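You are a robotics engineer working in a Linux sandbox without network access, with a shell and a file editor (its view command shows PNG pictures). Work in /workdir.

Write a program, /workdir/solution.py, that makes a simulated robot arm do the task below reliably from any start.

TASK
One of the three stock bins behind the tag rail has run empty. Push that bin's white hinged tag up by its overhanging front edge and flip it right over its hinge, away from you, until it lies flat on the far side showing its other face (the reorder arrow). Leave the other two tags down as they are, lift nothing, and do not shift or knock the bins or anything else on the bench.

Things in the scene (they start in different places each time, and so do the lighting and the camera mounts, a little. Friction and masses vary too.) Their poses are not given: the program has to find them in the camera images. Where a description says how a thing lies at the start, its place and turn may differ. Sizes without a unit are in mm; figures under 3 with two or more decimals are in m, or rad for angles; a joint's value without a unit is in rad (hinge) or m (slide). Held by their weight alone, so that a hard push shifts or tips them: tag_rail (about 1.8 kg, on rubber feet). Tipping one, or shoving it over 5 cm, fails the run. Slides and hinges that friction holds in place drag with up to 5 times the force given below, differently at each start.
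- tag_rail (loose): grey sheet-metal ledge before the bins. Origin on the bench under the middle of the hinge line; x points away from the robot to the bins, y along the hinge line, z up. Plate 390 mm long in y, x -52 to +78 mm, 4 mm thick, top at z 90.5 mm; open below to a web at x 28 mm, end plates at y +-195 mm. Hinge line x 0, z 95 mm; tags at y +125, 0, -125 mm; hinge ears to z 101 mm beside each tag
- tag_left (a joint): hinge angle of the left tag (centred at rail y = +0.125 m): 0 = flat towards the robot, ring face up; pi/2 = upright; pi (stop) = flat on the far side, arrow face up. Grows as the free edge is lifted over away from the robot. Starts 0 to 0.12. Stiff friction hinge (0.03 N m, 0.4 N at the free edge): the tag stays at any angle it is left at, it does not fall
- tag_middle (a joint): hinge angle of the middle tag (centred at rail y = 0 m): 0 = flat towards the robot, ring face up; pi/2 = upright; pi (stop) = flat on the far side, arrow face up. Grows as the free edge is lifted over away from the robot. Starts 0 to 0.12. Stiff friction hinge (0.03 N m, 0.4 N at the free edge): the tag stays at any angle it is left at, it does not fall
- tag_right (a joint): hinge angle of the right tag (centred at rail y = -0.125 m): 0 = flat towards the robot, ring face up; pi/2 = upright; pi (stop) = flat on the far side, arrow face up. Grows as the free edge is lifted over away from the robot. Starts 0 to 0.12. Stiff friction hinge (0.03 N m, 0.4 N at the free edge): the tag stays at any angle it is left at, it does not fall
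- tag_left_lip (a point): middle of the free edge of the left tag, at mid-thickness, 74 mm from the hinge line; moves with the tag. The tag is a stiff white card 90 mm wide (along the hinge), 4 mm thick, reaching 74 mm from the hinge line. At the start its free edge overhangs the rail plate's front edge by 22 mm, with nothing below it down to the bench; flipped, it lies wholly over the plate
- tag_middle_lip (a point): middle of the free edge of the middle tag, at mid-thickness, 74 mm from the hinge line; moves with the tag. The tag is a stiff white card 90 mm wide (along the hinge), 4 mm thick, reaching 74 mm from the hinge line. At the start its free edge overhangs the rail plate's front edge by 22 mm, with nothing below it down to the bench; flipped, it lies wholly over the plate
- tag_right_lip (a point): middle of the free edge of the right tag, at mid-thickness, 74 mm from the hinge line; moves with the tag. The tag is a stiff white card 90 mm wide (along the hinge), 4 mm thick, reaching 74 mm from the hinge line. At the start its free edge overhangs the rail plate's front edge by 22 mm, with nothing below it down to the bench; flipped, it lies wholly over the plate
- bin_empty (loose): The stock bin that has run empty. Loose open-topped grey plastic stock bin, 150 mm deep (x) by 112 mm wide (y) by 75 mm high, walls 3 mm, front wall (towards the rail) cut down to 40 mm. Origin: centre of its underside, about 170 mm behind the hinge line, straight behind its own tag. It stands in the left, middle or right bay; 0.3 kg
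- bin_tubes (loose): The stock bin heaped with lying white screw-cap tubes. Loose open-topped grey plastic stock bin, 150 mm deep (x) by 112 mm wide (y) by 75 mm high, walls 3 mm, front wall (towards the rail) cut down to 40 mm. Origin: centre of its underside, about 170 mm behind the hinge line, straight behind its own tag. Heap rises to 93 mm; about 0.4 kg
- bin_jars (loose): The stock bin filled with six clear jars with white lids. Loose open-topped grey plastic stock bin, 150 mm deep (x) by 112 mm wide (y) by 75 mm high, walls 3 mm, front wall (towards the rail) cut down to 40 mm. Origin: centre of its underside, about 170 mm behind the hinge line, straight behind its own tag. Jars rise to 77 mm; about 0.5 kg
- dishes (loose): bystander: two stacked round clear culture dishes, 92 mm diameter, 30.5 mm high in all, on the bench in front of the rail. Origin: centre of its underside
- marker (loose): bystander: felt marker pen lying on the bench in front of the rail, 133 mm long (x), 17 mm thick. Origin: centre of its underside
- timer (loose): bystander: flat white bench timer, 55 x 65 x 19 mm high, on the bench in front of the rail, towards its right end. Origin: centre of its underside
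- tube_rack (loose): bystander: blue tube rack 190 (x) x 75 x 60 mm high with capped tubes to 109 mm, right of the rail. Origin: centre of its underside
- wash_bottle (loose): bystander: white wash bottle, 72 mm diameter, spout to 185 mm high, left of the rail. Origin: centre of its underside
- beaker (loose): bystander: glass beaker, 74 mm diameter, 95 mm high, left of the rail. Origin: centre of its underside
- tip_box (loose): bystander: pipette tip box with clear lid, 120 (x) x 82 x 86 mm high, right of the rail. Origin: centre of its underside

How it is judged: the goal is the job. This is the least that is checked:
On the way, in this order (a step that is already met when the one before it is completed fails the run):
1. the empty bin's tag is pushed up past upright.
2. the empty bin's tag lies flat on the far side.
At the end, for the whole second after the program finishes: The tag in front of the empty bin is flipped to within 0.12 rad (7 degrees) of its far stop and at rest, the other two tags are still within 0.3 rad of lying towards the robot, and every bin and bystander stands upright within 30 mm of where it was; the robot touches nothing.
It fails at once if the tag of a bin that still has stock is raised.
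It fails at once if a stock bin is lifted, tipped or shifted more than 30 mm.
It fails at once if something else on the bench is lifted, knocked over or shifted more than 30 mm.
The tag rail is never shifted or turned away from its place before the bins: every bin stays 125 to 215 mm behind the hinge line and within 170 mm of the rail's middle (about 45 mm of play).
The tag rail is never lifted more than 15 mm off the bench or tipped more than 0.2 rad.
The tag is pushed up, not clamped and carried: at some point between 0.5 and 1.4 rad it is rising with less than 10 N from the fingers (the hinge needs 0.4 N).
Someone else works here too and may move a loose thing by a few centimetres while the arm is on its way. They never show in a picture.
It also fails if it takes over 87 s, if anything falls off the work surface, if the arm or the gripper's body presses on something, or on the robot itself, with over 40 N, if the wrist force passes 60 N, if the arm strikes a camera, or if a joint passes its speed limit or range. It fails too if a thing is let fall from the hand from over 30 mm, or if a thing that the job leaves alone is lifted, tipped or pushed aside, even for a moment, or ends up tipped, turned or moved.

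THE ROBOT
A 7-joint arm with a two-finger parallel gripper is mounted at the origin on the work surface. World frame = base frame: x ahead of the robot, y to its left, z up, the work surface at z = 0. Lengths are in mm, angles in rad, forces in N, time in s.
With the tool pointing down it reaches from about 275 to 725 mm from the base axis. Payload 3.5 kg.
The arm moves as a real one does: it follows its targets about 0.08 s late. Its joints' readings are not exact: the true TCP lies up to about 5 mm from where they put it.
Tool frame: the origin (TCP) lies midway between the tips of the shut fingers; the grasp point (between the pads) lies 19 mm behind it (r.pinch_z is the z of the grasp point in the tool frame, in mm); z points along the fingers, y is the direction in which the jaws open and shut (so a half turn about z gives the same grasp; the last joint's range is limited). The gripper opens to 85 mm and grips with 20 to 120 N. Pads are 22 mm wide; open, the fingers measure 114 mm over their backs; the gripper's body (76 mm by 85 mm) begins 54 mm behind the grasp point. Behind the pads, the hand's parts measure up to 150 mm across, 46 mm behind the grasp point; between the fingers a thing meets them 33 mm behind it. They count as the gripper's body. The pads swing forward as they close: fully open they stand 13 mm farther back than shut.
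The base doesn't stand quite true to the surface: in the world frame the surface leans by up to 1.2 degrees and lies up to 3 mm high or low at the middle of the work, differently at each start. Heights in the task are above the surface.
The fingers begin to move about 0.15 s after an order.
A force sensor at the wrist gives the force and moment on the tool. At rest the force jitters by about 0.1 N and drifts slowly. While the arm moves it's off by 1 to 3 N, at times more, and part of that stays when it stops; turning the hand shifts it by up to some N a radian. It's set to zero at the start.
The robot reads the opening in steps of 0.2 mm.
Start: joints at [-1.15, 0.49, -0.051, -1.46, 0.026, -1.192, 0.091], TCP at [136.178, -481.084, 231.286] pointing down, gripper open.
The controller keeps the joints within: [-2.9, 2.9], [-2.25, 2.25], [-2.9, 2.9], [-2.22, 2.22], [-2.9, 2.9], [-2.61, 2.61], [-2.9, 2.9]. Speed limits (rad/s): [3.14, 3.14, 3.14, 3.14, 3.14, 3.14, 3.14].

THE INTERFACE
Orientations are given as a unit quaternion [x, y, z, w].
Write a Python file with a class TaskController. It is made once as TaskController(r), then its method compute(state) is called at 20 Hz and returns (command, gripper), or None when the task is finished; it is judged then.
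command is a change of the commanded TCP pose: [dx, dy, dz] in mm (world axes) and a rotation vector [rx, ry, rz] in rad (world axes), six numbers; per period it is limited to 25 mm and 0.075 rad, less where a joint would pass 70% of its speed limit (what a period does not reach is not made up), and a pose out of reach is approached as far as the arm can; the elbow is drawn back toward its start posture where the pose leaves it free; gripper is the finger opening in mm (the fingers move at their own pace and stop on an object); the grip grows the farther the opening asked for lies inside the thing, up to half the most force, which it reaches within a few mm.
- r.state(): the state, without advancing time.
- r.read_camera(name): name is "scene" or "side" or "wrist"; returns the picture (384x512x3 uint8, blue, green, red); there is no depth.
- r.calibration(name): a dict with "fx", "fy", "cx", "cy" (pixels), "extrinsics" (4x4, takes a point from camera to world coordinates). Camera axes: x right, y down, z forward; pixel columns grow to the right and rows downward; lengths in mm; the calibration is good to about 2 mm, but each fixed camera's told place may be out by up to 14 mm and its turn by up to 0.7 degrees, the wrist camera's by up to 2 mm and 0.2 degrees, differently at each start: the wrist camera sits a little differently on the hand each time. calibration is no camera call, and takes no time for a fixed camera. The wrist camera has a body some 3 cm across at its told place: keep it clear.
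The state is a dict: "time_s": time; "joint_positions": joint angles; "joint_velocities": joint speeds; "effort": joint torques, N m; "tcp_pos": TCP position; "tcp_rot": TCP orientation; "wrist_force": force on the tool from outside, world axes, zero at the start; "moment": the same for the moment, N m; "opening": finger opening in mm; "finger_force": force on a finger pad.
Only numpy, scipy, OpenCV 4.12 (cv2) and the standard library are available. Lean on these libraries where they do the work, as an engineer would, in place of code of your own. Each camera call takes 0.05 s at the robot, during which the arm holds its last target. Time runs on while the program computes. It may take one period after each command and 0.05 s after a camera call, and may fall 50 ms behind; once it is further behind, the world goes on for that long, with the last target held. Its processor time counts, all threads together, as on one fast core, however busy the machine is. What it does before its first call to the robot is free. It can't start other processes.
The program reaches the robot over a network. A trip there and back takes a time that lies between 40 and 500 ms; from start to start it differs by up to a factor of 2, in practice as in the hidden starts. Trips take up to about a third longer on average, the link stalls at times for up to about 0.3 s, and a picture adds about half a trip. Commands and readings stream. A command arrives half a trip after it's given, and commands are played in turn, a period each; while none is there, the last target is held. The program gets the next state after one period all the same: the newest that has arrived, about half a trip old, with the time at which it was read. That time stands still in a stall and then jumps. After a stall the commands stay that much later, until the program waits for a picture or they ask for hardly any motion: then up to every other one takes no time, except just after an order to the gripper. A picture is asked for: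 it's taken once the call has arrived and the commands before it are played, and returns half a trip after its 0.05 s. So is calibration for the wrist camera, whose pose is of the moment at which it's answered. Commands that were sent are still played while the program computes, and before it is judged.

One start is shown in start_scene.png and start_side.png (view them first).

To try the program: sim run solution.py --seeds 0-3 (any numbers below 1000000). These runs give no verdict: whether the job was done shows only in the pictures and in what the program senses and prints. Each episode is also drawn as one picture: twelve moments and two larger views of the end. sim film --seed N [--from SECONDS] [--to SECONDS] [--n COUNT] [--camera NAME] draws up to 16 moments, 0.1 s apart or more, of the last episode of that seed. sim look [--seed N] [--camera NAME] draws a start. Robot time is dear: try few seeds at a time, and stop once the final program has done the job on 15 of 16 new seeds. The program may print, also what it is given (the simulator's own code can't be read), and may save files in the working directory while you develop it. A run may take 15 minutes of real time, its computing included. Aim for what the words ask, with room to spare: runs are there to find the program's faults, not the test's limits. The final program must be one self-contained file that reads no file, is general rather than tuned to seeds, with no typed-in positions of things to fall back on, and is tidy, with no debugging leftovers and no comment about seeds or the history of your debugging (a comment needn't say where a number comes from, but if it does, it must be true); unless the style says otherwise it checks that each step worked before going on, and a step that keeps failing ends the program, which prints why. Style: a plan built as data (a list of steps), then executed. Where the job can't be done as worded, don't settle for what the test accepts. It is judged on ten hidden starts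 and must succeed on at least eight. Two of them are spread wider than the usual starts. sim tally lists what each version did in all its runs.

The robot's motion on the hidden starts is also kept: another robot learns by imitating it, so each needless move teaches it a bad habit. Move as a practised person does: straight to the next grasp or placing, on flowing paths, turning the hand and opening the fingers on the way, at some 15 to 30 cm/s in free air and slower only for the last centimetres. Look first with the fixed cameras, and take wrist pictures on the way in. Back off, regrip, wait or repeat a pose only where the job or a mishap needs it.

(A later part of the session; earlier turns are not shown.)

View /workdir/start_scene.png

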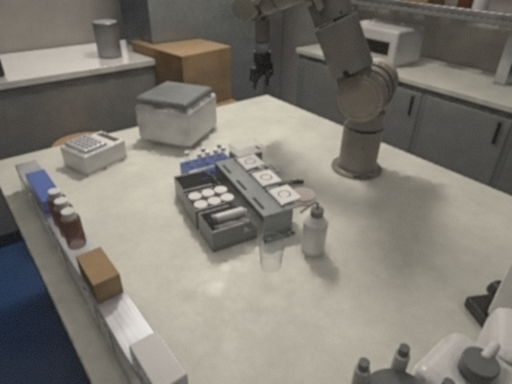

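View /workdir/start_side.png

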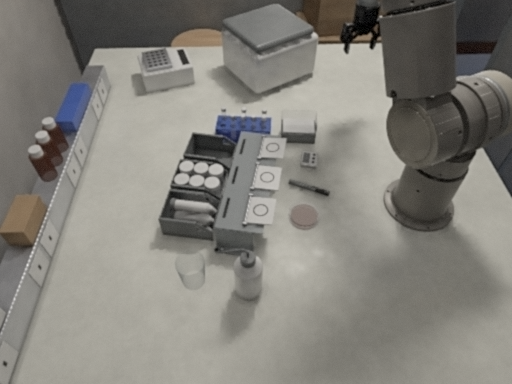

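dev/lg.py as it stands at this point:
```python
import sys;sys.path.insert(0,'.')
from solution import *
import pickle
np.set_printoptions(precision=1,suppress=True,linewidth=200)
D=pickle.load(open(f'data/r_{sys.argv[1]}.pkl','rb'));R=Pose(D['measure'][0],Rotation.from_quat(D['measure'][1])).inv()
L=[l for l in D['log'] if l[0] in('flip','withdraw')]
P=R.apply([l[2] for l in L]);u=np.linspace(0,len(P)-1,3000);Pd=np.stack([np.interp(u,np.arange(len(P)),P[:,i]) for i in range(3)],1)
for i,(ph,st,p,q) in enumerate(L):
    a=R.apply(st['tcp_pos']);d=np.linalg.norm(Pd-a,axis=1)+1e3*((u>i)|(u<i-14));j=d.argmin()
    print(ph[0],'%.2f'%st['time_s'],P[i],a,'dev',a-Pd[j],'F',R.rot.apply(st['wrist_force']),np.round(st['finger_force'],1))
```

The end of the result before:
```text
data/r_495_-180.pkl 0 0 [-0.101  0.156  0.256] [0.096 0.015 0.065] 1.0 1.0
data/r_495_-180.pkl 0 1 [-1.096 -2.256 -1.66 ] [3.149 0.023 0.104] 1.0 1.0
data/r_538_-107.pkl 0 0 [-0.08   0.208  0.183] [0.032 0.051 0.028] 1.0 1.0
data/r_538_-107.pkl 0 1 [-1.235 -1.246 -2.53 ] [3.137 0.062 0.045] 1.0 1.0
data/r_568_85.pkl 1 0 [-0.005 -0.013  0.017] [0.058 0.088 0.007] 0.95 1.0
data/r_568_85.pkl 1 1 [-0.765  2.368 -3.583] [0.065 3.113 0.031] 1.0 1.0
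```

```bash
cd /workdir; cat solution.py dev/wrap.txt > dev/dbg.py; sim run dev/dbg.py --seeds 107,109,122,136,143,116,134,115 2>&1 | grep -v drawn
```

```text
seed 107: ran (10.26 s, 0.3 s of it while the program computed)
  peaks (forces smoothed over 0.04 s; joint_speed as a share of its limit): {'wrist_N': 21.34, 'joint_speed': 0.58}
  printed:
    survey t0.7 bay 1 [518.68  87.1   95.  ] [7.5 0.  0. ] ang [0.06 0.06 0.06] tilt/lean [28. 31.]
      qd 0.026  rebase [-0.83 -0.02  0.28]
      fit 0.97 1.00 [-0.01  0.02  0.08]
    measure t4.0 bay 1 [512.67  94.36  92.84] [10.4   1.04  0.03] ang [0.   0.02 0.08] tilt/lean [28. 34.]
      qd 0.038  rebase [0.6  0.33 1.33]
      fit 0.97 1.00 [0.05 3.13 0.08]
    verify t8.9 bay 1 [512.67  94.36  92.84] [10.4   1.04  0.03] ang [0.05 3.13 0.08] tilt/lean [28. 34.]
    Done: the middle tag lies at 3.13 rad.
      flip maxF 4.2 elbow -2.21 key 518_87
      rise before touch 11.4, touchF 0.6, end z 4.1, end ff 9.5
seed 109: ran (10.94 s, 0.28 s of it while the program computed)
  peaks (forces smoothed over 0.04 s; joint_speed as a share of its limit): {'wrist_N': 4.92, 'joint_speed': 0.44}
  printed:
    survey t1.0 bay 1 [504.16 192.62  95.  ] [-6.  0.  0.] ang [0.06 0.06 0.06] tilt/lean [28.  6.]
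      qd 0.011  rebase [-0.6  -0.63  4.38]
      fit 0.96 1.00 [0.03 0.1  0.03]
    measure t4.9 bay 1 [507.26 179.14  95.07] [-6.21 -0.13 -0.97] ang [0.03 0.1  0.03] tilt/lean [28.  7.]
      qd 0.025  rebase [0.56 0.25 1.1 ]
      fit 1.00 1.00 [0.04 3.13 0.03]
    verify t9.5 bay 1 [507.26 179.14  95.07] [-6.21 -0.13 -0.97] ang [0.04 3.13 0.03] tilt/lean [28.  7.]
    Done: the middle tag lies at 3.13 rad.
      flip maxF 3.2 elbow -2.16 key 504_192
      rise before touch 6.9, touchF 0.6, end z 2.3, end ff 2.9
seed 122: ran (9.64 s, 0.3 s of it while the program computed)
  peaks (forces smoothed over 0.04 s; joint_speed as a share of its limit): {'wrist_N': 9.09, 'joint_speed': 0.57}
  printed:
    survey t0.9 bay 2 [515.92 -79.04  95.  ] [-12.   0.   0.] ang [0.06 0.06 0.06] tilt/lean [ 28. -28.]
      qd 0.014  rebase [-0.98 -0.73  0.8 ]
      fit 0.93 1.00 [ 0.08 -0.    0.06]
    measure t3.4 bay 2 [513.6  -72.24  94.37] [-11.12   0.28  -0.68] ang [0.08 0.   0.06] tilt/lean [ 28. -28.]
      qd 0.026  rebase [1.17 0.01 0.84]
      fit 0.93 1.00 [ 0.15 -0.02  3.14]
    verify t8.2 bay 2 [513.6  -72.24  94.37] [-11.12   0.28  -0.68] ang [0.15 0.   3.14] tilt/lean [ 28. -28.]
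    Done: the right tag lies at 3.14 rad.
      flip maxF 4.0 elbow -2.05 key 515_-79
      rise before touch 13.4, touchF 0.8, end z 3.4, end ff 4.2
seed 136: ran (10.57 s, 0.28 s of it while the program computed)
  peaks (forces smoothed over 0.04 s; joint_speed as a share of its limit): {'wrist_N': 20.28, 'joint_speed': 0.49}
  printed:
    survey t1.0 bay 0 [499.9 -20.1  95. ] [-6.  0.  0.] ang [0.06 0.06 0.06] tilt/lean [28. 16.]
      qd 0.011  rebase [-0.93  0.54  0.46]
      fit 0.95 1.00 [ 0.08  0.07 -0.  ]
    measure t4.4 bay 0 [502.62 -16.55  92.97] [-4.44  0.93  0.72] ang [0.08 0.07 0.  ] tilt/lean [28. 17.]
      qd 0.025  rebase [ 0.47 -0.29  0.7 ]
      fit 0.96 1.00 [3.14 0.06 0.03]
    verify t9.2 bay 0 [502.62 -16.55  92.97] [-4.44  0.93  0.72] ang [3.14 0.06 0.03] tilt/lean [28. 17.]
    Done: the left tag lies at 3.14 rad.
      flip maxF 5.0 elbow -2.20 key 499_-20
      rise before touch 6.3, touchF 0.7, end z 3.4, end ff 10.1
seed 143: ran (10.42 s, 0.3 s of it while the program computed)
  peaks (forces smoothed over 0.04 s; joint_speed as a share of its limit): {'wrist_N': 5.3, 'joint_speed': 0.45}
  printed:
    survey t1.1 bay 2 [500.28  88.98  95.  ] [7.5 0.  0. ] ang [0.06 0.06 0.06] tilt/lean [ 28. -29.]
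      qd 0.008  rebase [ 0.29 -4.24  6.05]
      fit 1.00 1.00 [0.08 0.02 0.07]
    measure t4.0 bay 2 [491.25  93.52  94.39] [6.9  0.03 0.56] ang [0.08 0.02 0.07] tilt/lean [ 28. -32.]
      qd 0.034  rebase [1.33 0.27 1.28]
      fit 0.99 1.00 [0.08 0.02 3.15]
    verify t9.0 bay 2 [491.25  93.52  94.39] [6.9  0.03 0.56] ang [0.08 0.02 3.14] tilt/lean [ 28. -32.]
    Done: the right tag lies at 3.14 rad.
      flip maxF 3.5 elbow -2.06 key 500_88
      rise before touch 15.3, touchF 0.6, end z 3.4, end ff 3.4
seed 116: ran (10.29 s, 0.3 s of it while the program computed)
  peaks (forces smoothed over 0.04 s; joint_speed as a share of its limit): {'wrist_N': 3.24, 'joint_speed': 0.44}
  printed:
    survey t0.8 bay 2 [495.26 208.75  95.  ] [18.  0.  0.] ang [0.06 0.06 0.06] tilt/lean [ 28. -28.]
      qd 0.029  rebase [-0.58 -1.58  4.36]
      fit 0.92 1.00 [0.04 0.02 0.06]
    measure t4.0 bay 2 [501.23 216.94  99.6 ] [18.47  0.15 -0.34] ang [0.04 0.02 0.06] tilt/lean [ 28. -26.]
      qd 0.040  rebase [1.46 0.84 2.44]
      fit 0.87 1.00 [ 0.09 -0.    3.13]
    verify t8.9 bay 2 [501.23 216.94  99.6 ] [18.47  0.15 -0.34] ang [0.09 0.   3.13] tilt/lean [ 28. -26.]
    Done: the right tag lies at 3.13 rad.
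      flip maxF 2.9 elbow -2.07 key 495_208
      rise before touch 9.2, touchF 0.3, end z 3.0, end ff 0.6
seed 134: ran (10.17 s, 0.3 s of it while the program computed)
  peaks (forces smoothed over 0.04 s; joint_speed as a share of its limit): {'wrist_N': 2.02, 'joint_speed': 0.45}
  printed:
    survey t1.1 bay 1 [544.78 -37.51  95.  ] [12.  0.  0.] ang [0.06 0.06 0.06] tilt/lean [ 28. -19.]
      qd 0.013  rebase [ 0.48 -4.29  6.17]
      fit 1.00 1.00 [0.01 0.08 0.04]
    measure t4.0 bay 1 [554.37 -36.95  93.22] [11.73  0.9   0.47] ang [0.01 0.08 0.04] tilt/lean [ 28. -18.]
      qd 0.013  rebase [1.37 0.56 0.87]
      fit 0.99 1.00 [0.02 3.1  0.07]
    verify t8.8 bay 1 [554.37 -36.95  93.22] [11.73  0.9   0.47] ang [0.02 3.1  0.07] tilt/lean [ 28. -18.]
    Done: the middle tag lies at 3.10 rad.
      flip maxF 3.8 elbow -2.06 key 544_-37
      rise before touch 8.6, touchF 0.4, end z 3.2, end ff 0.6
seed 115: ran (9.72 s, 0.3 s of it while the program computed)
  peaks (forces smoothed over 0.04 s; joint_speed as a share of its limit): {'wrist_N': 12.8, 'joint_speed': 0.48}
  printed:
    survey t1.1 bay 2 [513.11 -13.57  95.  ] [12.  0.  0.] ang [0.06 0.06 0.06] tilt/lean [28. -9.]
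      qd 0.021  rebase [-0.79 -0.75  0.93]
      fit 0.93 1.00 [0.11 0.01 0.04]
    measure t3.6 bay 2 [512.29  10.59  93.3 ] [13.46  1.16 -0.51] ang [0.11 0.01 0.04] tilt/lean [ 28. -11.]
      qd 0.030  rebase [1.26 0.59 0.82]
      fit 0.86 0.82 [ 0.02 -0.04  3.1 ]
    verify t8.3 bay 2 [512.29  10.59  93.3 ] [13.46  1.16 -0.51] ang [0.02 0.   3.1 ] tilt/lean [ 28. -11.]
    Done: the right tag lies at 3.10 rad.
      flip maxF 3.4 elbow -2.05 key 513_-13
      rise before touch 10.1, touchF 0.6, end z 3.1, end ff 6.1
8 run
```

```bash
cd /workdir; for k in 518_87 499_-20; do python3 dev/lg.py $k | awk 'NR>8&&NR<32 || NR>66&&NR<86'; echo; done; python3 - <<'E'
import pickle,cv2,numpy as np,glob
r=[]
for f in ('513_-13','495_208','518_87'):
    D=pickle.load(open(f'data/r_{f}.pkl','rb'));r.append(np.hstack([cv2.resize(w[0],None,fx=1.6,fy=1.6,interpolation=cv2.INTER_CUBIC) for w in D['w']]))
cv2.imwrite('pics/m.png',np.vstack(r))
E
sim film --seed 107 --from 3.2 --to 8.2 --n 16 --camera side; ls -t pics | head -12
```

View /workdir/pics/m.png

```text
f 4.43 [-99.5 -14.8  -5.8] [-108.6  -15.2   32.7] dev [0.2 0.6 0. ] F [-0.1  0.8  0.9] 0.0
f 4.47 [-96.2 -14.8 -11.5] [-107.7  -15.1   27.1] dev [0.3 0.5 0.1] F [0.6 0.8 0.8] 0.0
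f 4.53 [-91.8 -14.8 -16.5] [-106.   -15.6   18.7] dev [ 0.5 -0.1  0.2] F [ 0.6 -0.3 -0.4] 0.0
f 4.58 [-87.8 -14.8 -20.6] [-104.3  -15.2   10.8] dev [0.4 0.1 0. ] F [ 0.5  0.4 -0.2] 0.0
f 4.63 [-84.4 -14.8 -24.1] [-102.3  -14.8    3.2] dev [0.2 0.2 0.1] F [ 0.8 -0.2 -0.8] 0.0
f 4.69 [-80.5 -14.8 -27.7] [-99.7 -14.6  -4.7] dev [0.2 0.3 0.1] F [ 0.6  0.3 -0.5] 0.0
f 4.73 [-77.6 -14.8 -30.2] [-97.4 -14.4  -9.6] dev [-0.1  0.4 -0. ] F [ 0.3  0.1 -0.8] 0.0
f 4.78 [-76.4 -14.8 -31. ] [-94.3 -14.5 -14.1] dev [-0.2  0.3 -0.2] F [-0.2  0.8 -0.3] 0.0
f 4.83 [-76.  -14.8 -30.4] [-89.4 -14.7 -19.4] dev [-0.2  0.1 -0.2] F [ 0.6  0.4 -0.3] 0.0
f 4.88 [-75.7 -14.8 -29.1] [-85.4 -14.6 -23.1] dev [ 0.   0.2 -0. ] F [0.2 0.5 0.7] 0.0
f 4.93 [-75.5 -14.8 -27. ] [-81.7 -14.5 -26.4] dev [0.2 0.3 0.1] F [0.3 0.7 0.3] 0.0
f 4.97 [-75.4 -14.8 -24.4] [-78.9 -14.6 -29. ] dev [0.  0.2 0.1] F [ 1.2  0.7 -0.2] 0.0
f 5.04 [-75.3 -14.8 -21.5] [-76.2 -14.7 -31.4] dev [ 0.2  0.1 -0.5] F [ 1.2  0.5 -1.1] 0.0
f 5.08 [-75.2 -14.8 -18.2] [-75.5 -14.4 -31.5] dev [ 0.8  0.5 -0.6] F [ 0.9  0.9 -0.8] 0.0
f 5.12 [-75.1 -14.8 -14.9] [-75.8 -14.7 -30.7] dev [ 0.2  0.1 -0.2] F [0.9 0.7 0.6] 0.0
f 5.18 [-75.  -14.8 -11.7] [-76.7 -15.5 -29.2] dev [-0.9 -0.7  0.2] F [ 0.3  0.6 -0.6] 0.0
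f 5.24 [-74.8 -14.8  -8.6] [-76.8 -15.7 -26.3] dev [-1.3 -0.9  0. ] F [0.4 0.8 0. ] 0.0
f 5.28 [-74.6 -14.8  -5.8] [-76.5 -15.5 -23.7] dev [-1.1 -0.7  0. ] F [ 0.2  0.5 -0.4] 0.0
f 5.33 [-74.1 -14.8  -3. ] [-76.1 -15.4 -20. ] dev [-0.8 -0.5  0. ] F [-0.2  0.2 -1.3] 0.6
f 5.38 [-73.5 -14.8   0.2] [-75.9 -15.4 -17. ] dev [-0.8 -0.5 -0. ] F [-0.1  0.6 -1.3] 0.6
f 5.43 [-72.6 -14.8   3.9] [-75.7 -15.2 -12.9] dev [-0.7 -0.4 -0. ] F [ 0.4  0.5 -1.1] 0.4
f 5.49 [-71.1 -14.8   8.3] [-75.4 -15.1  -9.1] dev [-0.5 -0.3  0.1] F [-0.   0.1 -0.8] 0.4
f 5.53 [-69.  -14.8  13.3] [-75.1 -15.   -6.6] dev [-0.5 -0.2  0. ] F [-0.1 -0.  -0.8] 0.4
f 7.33 [ 52.1 -14.8   7. ] [ 38.  -18.3  32.9] dev [-1.  -3.5 -0.7] F [0.1 0.8 1.8] 0.5
f 7.38 [ 52.6 -14.8   4.7] [ 41.  -19.   28.1] dev [-1.4 -4.1 -1.1] F [-0.3  2.3  1. ] 0.5
f 7.43 [ 52.8 -14.8   3.4] [ 43.9 -21.   23.3] dev [-1.6 -6.1 -1.1] F [-0.1 -0.3  0.9] 0.5
f 7.48 [ 52.9 -14.8   3. ] [ 46.5 -21.5  18.1] dev [-1.8 -6.6 -0.7] F [-0.2 -2.1  0.7] 0.5
f 7.53 [ 52.9 -14.8   3. ] [ 48.1 -19.6  13.7] dev [-1.9 -4.8 -0.7] F [ 0.9 -0.8  0.9] 0.5
w 7.58 [ 52.9 -14.8   4.5] [ 49.3 -16.8   8.2] dev [-2.4 -2.  -0.5] F [0.3 0.5 0.2] 0.5
w 7.64 [ 53.  -14.8   7.3] [ 49.8 -16.    4.4] dev [-2.7 -1.1 -0.6] F [-0.6  0.4  8.5] 5.4
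w 7.68 [ 53.  -14.8  12. ] [ 50.  -16.    4.1] dev [-2.6 -1.2 -0.4] F [-7.5  1.5 19. ] 9.5
w 7.72 [ 53.  -14.8  18.2] [ 50.1 -15.9   4.1] dev [-2.5 -1.1 -0.4] F [-8.1  0.1 18.9] 9.3
w 7.78 [ 52.9 -14.8  25.2] [ 50.1 -15.9   4.1] dev [-2.5 -1.1 -0.4] F [-8.4 -0.3 18.2] 9.2
w 7.84 [ 52.6 -14.8  32.2] [ 50.1 -15.9   4.2] dev [-2.5 -1.  -0.4] F [-7.6 -1.1 15.4] 7.9
w 7.88 [ 50.9 -14.8  39.4] [ 50.  -15.8   4.8] dev [-2.4 -0.9 -0.5] F [-1.4 -1.8  1.2] 0.8
w 7.92 [ 47.7 -14.8  46.9] [ 50.2 -15.3   6.7] dev [-1.9 -0.4 -0.4] F [ 1.3  0.1 -1.2] 0.0
w 7.98 [ 42.6 -14.8  54.6] [ 50.1 -14.2  12.6] dev [-1.2  0.6  2.3] F [ 0.3  0.7 -0.9] 0.0
w 8.03 [ 35.6 -14.8  62.3] [ 50.9 -13.6  20.1] dev [-2.1  1.2  0. ] F [ 0.4  0.4 -0.4] 0.0
w 8.08 [ 26.9 -14.8  69.6] [ 52.3 -13.7  28.4] dev [-0.5  1.2 -0.1] F [ 0.5  1.1 -0.2] 0.0
w 8.14 [ 17.2 -14.8  75.9] [ 53.3 -14.3  38. ] dev [1.9 0.5 0.5] F [2.9 0.2 0.2] 0.0
w 8.18 [  7.8 -14.8  81. ] [ 52.2 -14.4  43.3] dev [2.5 0.4 1. ] F [ 2.1 -0.5 -0.2] 0.0
w 8.23 [ -0.4 -14.8  84.7] [ 47.9 -14.4  52.4] dev [2.6 0.4 1.8] F [ 2.2 -0.4 -0.2] 0.0

f 4.81 [-96.6 117.5  -6.2] [-112.8  117.8   43. ] dev [-0.  -0.4  0.5] F [ 0.2 -0.7  0.1] 0.0
f 4.90 [-92.2 117.6 -11.7] [-112.   118.4   37.3] dev [ 0.2  0.2 -0. ] F [-0.3 -0.5  1.2] 0.0
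f 4.95 [-88.1 117.6 -16.1] [-111.1  118.9   31.8] dev [0.2 0.8 0. ] F [ 0.4 -0.4  1.1] 0.0
f 5.00 [-84.5 117.6 -19.8] [-109.7  119.3   24.7] dev [-0.   1.4 -0.1] F [ 0.2 -0.1 -0.1] 0.0
f 5.04 [-80.6 117.6 -23.5] [-108.2  118.8   18.3] dev [-0.5  0.9 -0.3] F [ 0.4 -0.3 -0.2] 0.0
f 5.09 [-77.6 117.6 -26.1] [-105.7  118.1   10.5] dev [-0.9  0.4 -0.3] F [-0.3 -0.  -0.6] 0.0
f 5.13 [-76.3 117.6 -26.9] [-103.3  117.8    4.3] dev [-1.   0.2 -0.4] F [ 0.3  0.1 -0.3] 0.0
f 5.20 [-75.8 117.6 -26.3] [-98.8 117.5  -4.9] dev [-1.2 -0.  -0.6] F [-0.7 -0.4 -0.2] 0.0
f 5.25 [-75.5 117.5 -24.9] [-94.8 117.3 -11.1] dev [-1.3 -0.2 -1.1] F [ 0.3 -1.2 -0.4] 0.0
f 5.29 [-75.3 117.5 -22.9] [-91.3 117.1 -15.5] dev [-1.4 -0.4 -1.3] F [ 0.3 -0.3 -0.3] 0.0
f 5.35 [-75.1 117.5 -20.3] [-86.6 117.2 -20.4] dev [-1.4 -0.4 -1.3] F [-0.1 -0.3 -0.3] 0.0
f 5.40 [-74.9 117.5 -17.3] [-82.7 117.3 -23.8] dev [-1.2 -0.3 -1.1] F [ 0.3 -0.1 -0.5] 0.0
f 5.43 [-74.8 117.6 -14. ] [-80.2 117.2 -25.8] dev [-0.9 -0.4 -1.1] F [ 0.3  0.1 -0.9] 0.0
f 5.50 [-74.7 117.6 -10.7] [-76.8 116.2 -27.8] dev [-0.5 -1.3 -0.9] F [ 1.1 -0.9 -1.1] 0.0
f 5.54 [-74.5 117.6  -7.5] [-75.9 116.4 -27.8] dev [ 0.4 -1.1 -0.9] F [ 0.6 -0.6 -0.4] 0.0
f 5.60 [-74.3 117.6  -4.5] [-75.7 116.4 -26.5] dev [ 0.2 -1.1 -0.2] F [-0.1 -0.4 -0.4] 0.0
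f 5.65 [-73.9 117.6  -1.7] [-75.7 115.7 -24.5] dev [-0.3 -1.8  0. ] F [-0.4 -0.6 -0.6] 0.0
f 5.70 [-73.3 117.6   1.1] [-75.4 115.4 -21.5] dev [-0.3 -2.1 -0. ] F [ 0.1 -0.9 -0.3] 0.3
f 5.75 [-72.4 117.6   4.3] [-75.4 115.7 -18.5] dev [-0.4 -1.9  0. ] F [-0.8 -0.6 -2.5] 0.7
f 5.80 [-71.2 117.6   8.1] [-75.1 115.7 -15. ] dev [-0.2 -1.8  0. ] F [-0.4 -0.8 -1.6] 0.7
f 5.85 [-69.3 117.6  12.5] [-74.8 115.9 -11.6] dev [-0.1 -1.7  0. ] F [-0.9 -1.1 -1.8] 0.7
f 5.90 [-66.7 117.6  17.5] [-74.6 116.2  -8.7] dev [-0.1 -1.3  0. ] F [-1.4 -0.5 -1.8] 0.7
f 5.94 [-63.6 117.6  23. ] [-74.6 116.4  -6.4] dev [-0.2 -1.2  0. ] F [-0.8 -1.  -1.3] 0.7
w 7.74 [ 53.  117.5  12. ] [ 48.6 115.2  16.1] dev [-0.6 -2.4 -0.3] F [-0.6  0.4  1.6] 0.9
w 7.80 [ 53.  117.5  18.2] [ 49.8 115.7  10.4] dev [-1.4 -1.9 -0.3] F [-0.3 -2.4  1.5] 0.9
w 7.85 [ 52.9 117.6  25.2] [ 50.5 116.2   6.6] dev [-1.6 -1.4 -0.3] F [-0.6 -1.8  1.1] 0.9
w 7.90 [ 52.6 117.6  32.2] [ 51.  116.5   3.8] dev [-1.7 -1.1 -0.3] F [-1.3 -0.7  6. ] 3.8
w 7.93 [ 50.9 117.7  39.4] [ 51.2 116.4   3.4] dev [-1.6 -1.2 -0.3] F [-8.3 -1.2 19.7] 10.1
w 7.99 [ 47.7 117.7  46.9] [ 51.2 116.5   3.4] dev [-1.6 -1.1 -0.3] F [-8.9 -2.8 19.8] 10.0
w 8.04 [ 42.6 117.7  54.6] [ 51.2 116.5   3.5] dev [-1.5 -1.1 -0.2] F [-9.5 -1.8 15.4] 7.6
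w 8.09 [ 35.6 117.7  62.3] [ 51.2 116.5   3.6] dev [-1.5 -1.1 -0.3] F [-8.2 -2.  10.9] 5.7
w 8.15 [ 26.9 117.7  69.6] [ 51.5 116.8   5.1] dev [-1.  -0.8 -0.2] F [-0.2 -0.1 -0.9] 0.0
w 8.20 [ 17.2 117.6  75.9] [ 51.2 116.8   9.2] dev [-1.7 -0.7  0. ] F [-0.2 -0.4 -1.6] 0.0
w 8.25 [  7.8 117.6  81. ] [ 51.5 116.9  16.1] dev [-1.5 -0.6 -0. ] F [ 0.3 -0.3 -0.3] 0.0
w 8.28 [ -0.4 117.6  84.7] [ 51.8 116.9  20.1] dev [-1.1 -0.6 -0. ] F [ 0.1 -0.  -0.1] 0.0
w 8.32 [ -7.  117.6  87.2] [ 53.1 117.3  28.4] dev [ 0.4 -0.3 -0. ] F [0.6 0.  0.5] 0.0
w 8.40 [-11.4 117.6  88.8] [ 53.1 117.6  40.6] dev [ 2.2 -0.1  1.1] F [ 2.2 -0.7 -0. ] 0.0
w 8.45 [-13.9 117.6  89.6] [ 50.3 117.6  48.6] dev [ 2.7 -0.1  1.6] F [ 1.3 -0.6  0.1] 0.0
w 8.49 [-14.8 117.6  89.9] [ 46.3 117.6  55. ] dev [ 2.7 -0.1  1.8] F [ 1.7 -0.  -0.4] 0.0
w 8.55 [-15.  117.6  90. ] [ 37.9 117.6  64.1] dev [ 2.2 -0.1  1.9] F [ 1.5 -0.3 -0.3] 0.0
w 8.57 [-15.  117.6  90. ] [ 35.  117.6  66.7] dev [ 1.9 -0.1  2.4] F [ 1.2 -0.1  0.2] 0.0

picture: /workdir/pics/part_1_107.png
part_1_107.png
m.png
film_16_143.png
film_16_136.png
film_16_134.png
film_16_122.png
film_16_116.png
film_16_115.png
film_16_109.png
film_16_107.png
part_0_1.png
film_8_2.png
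```

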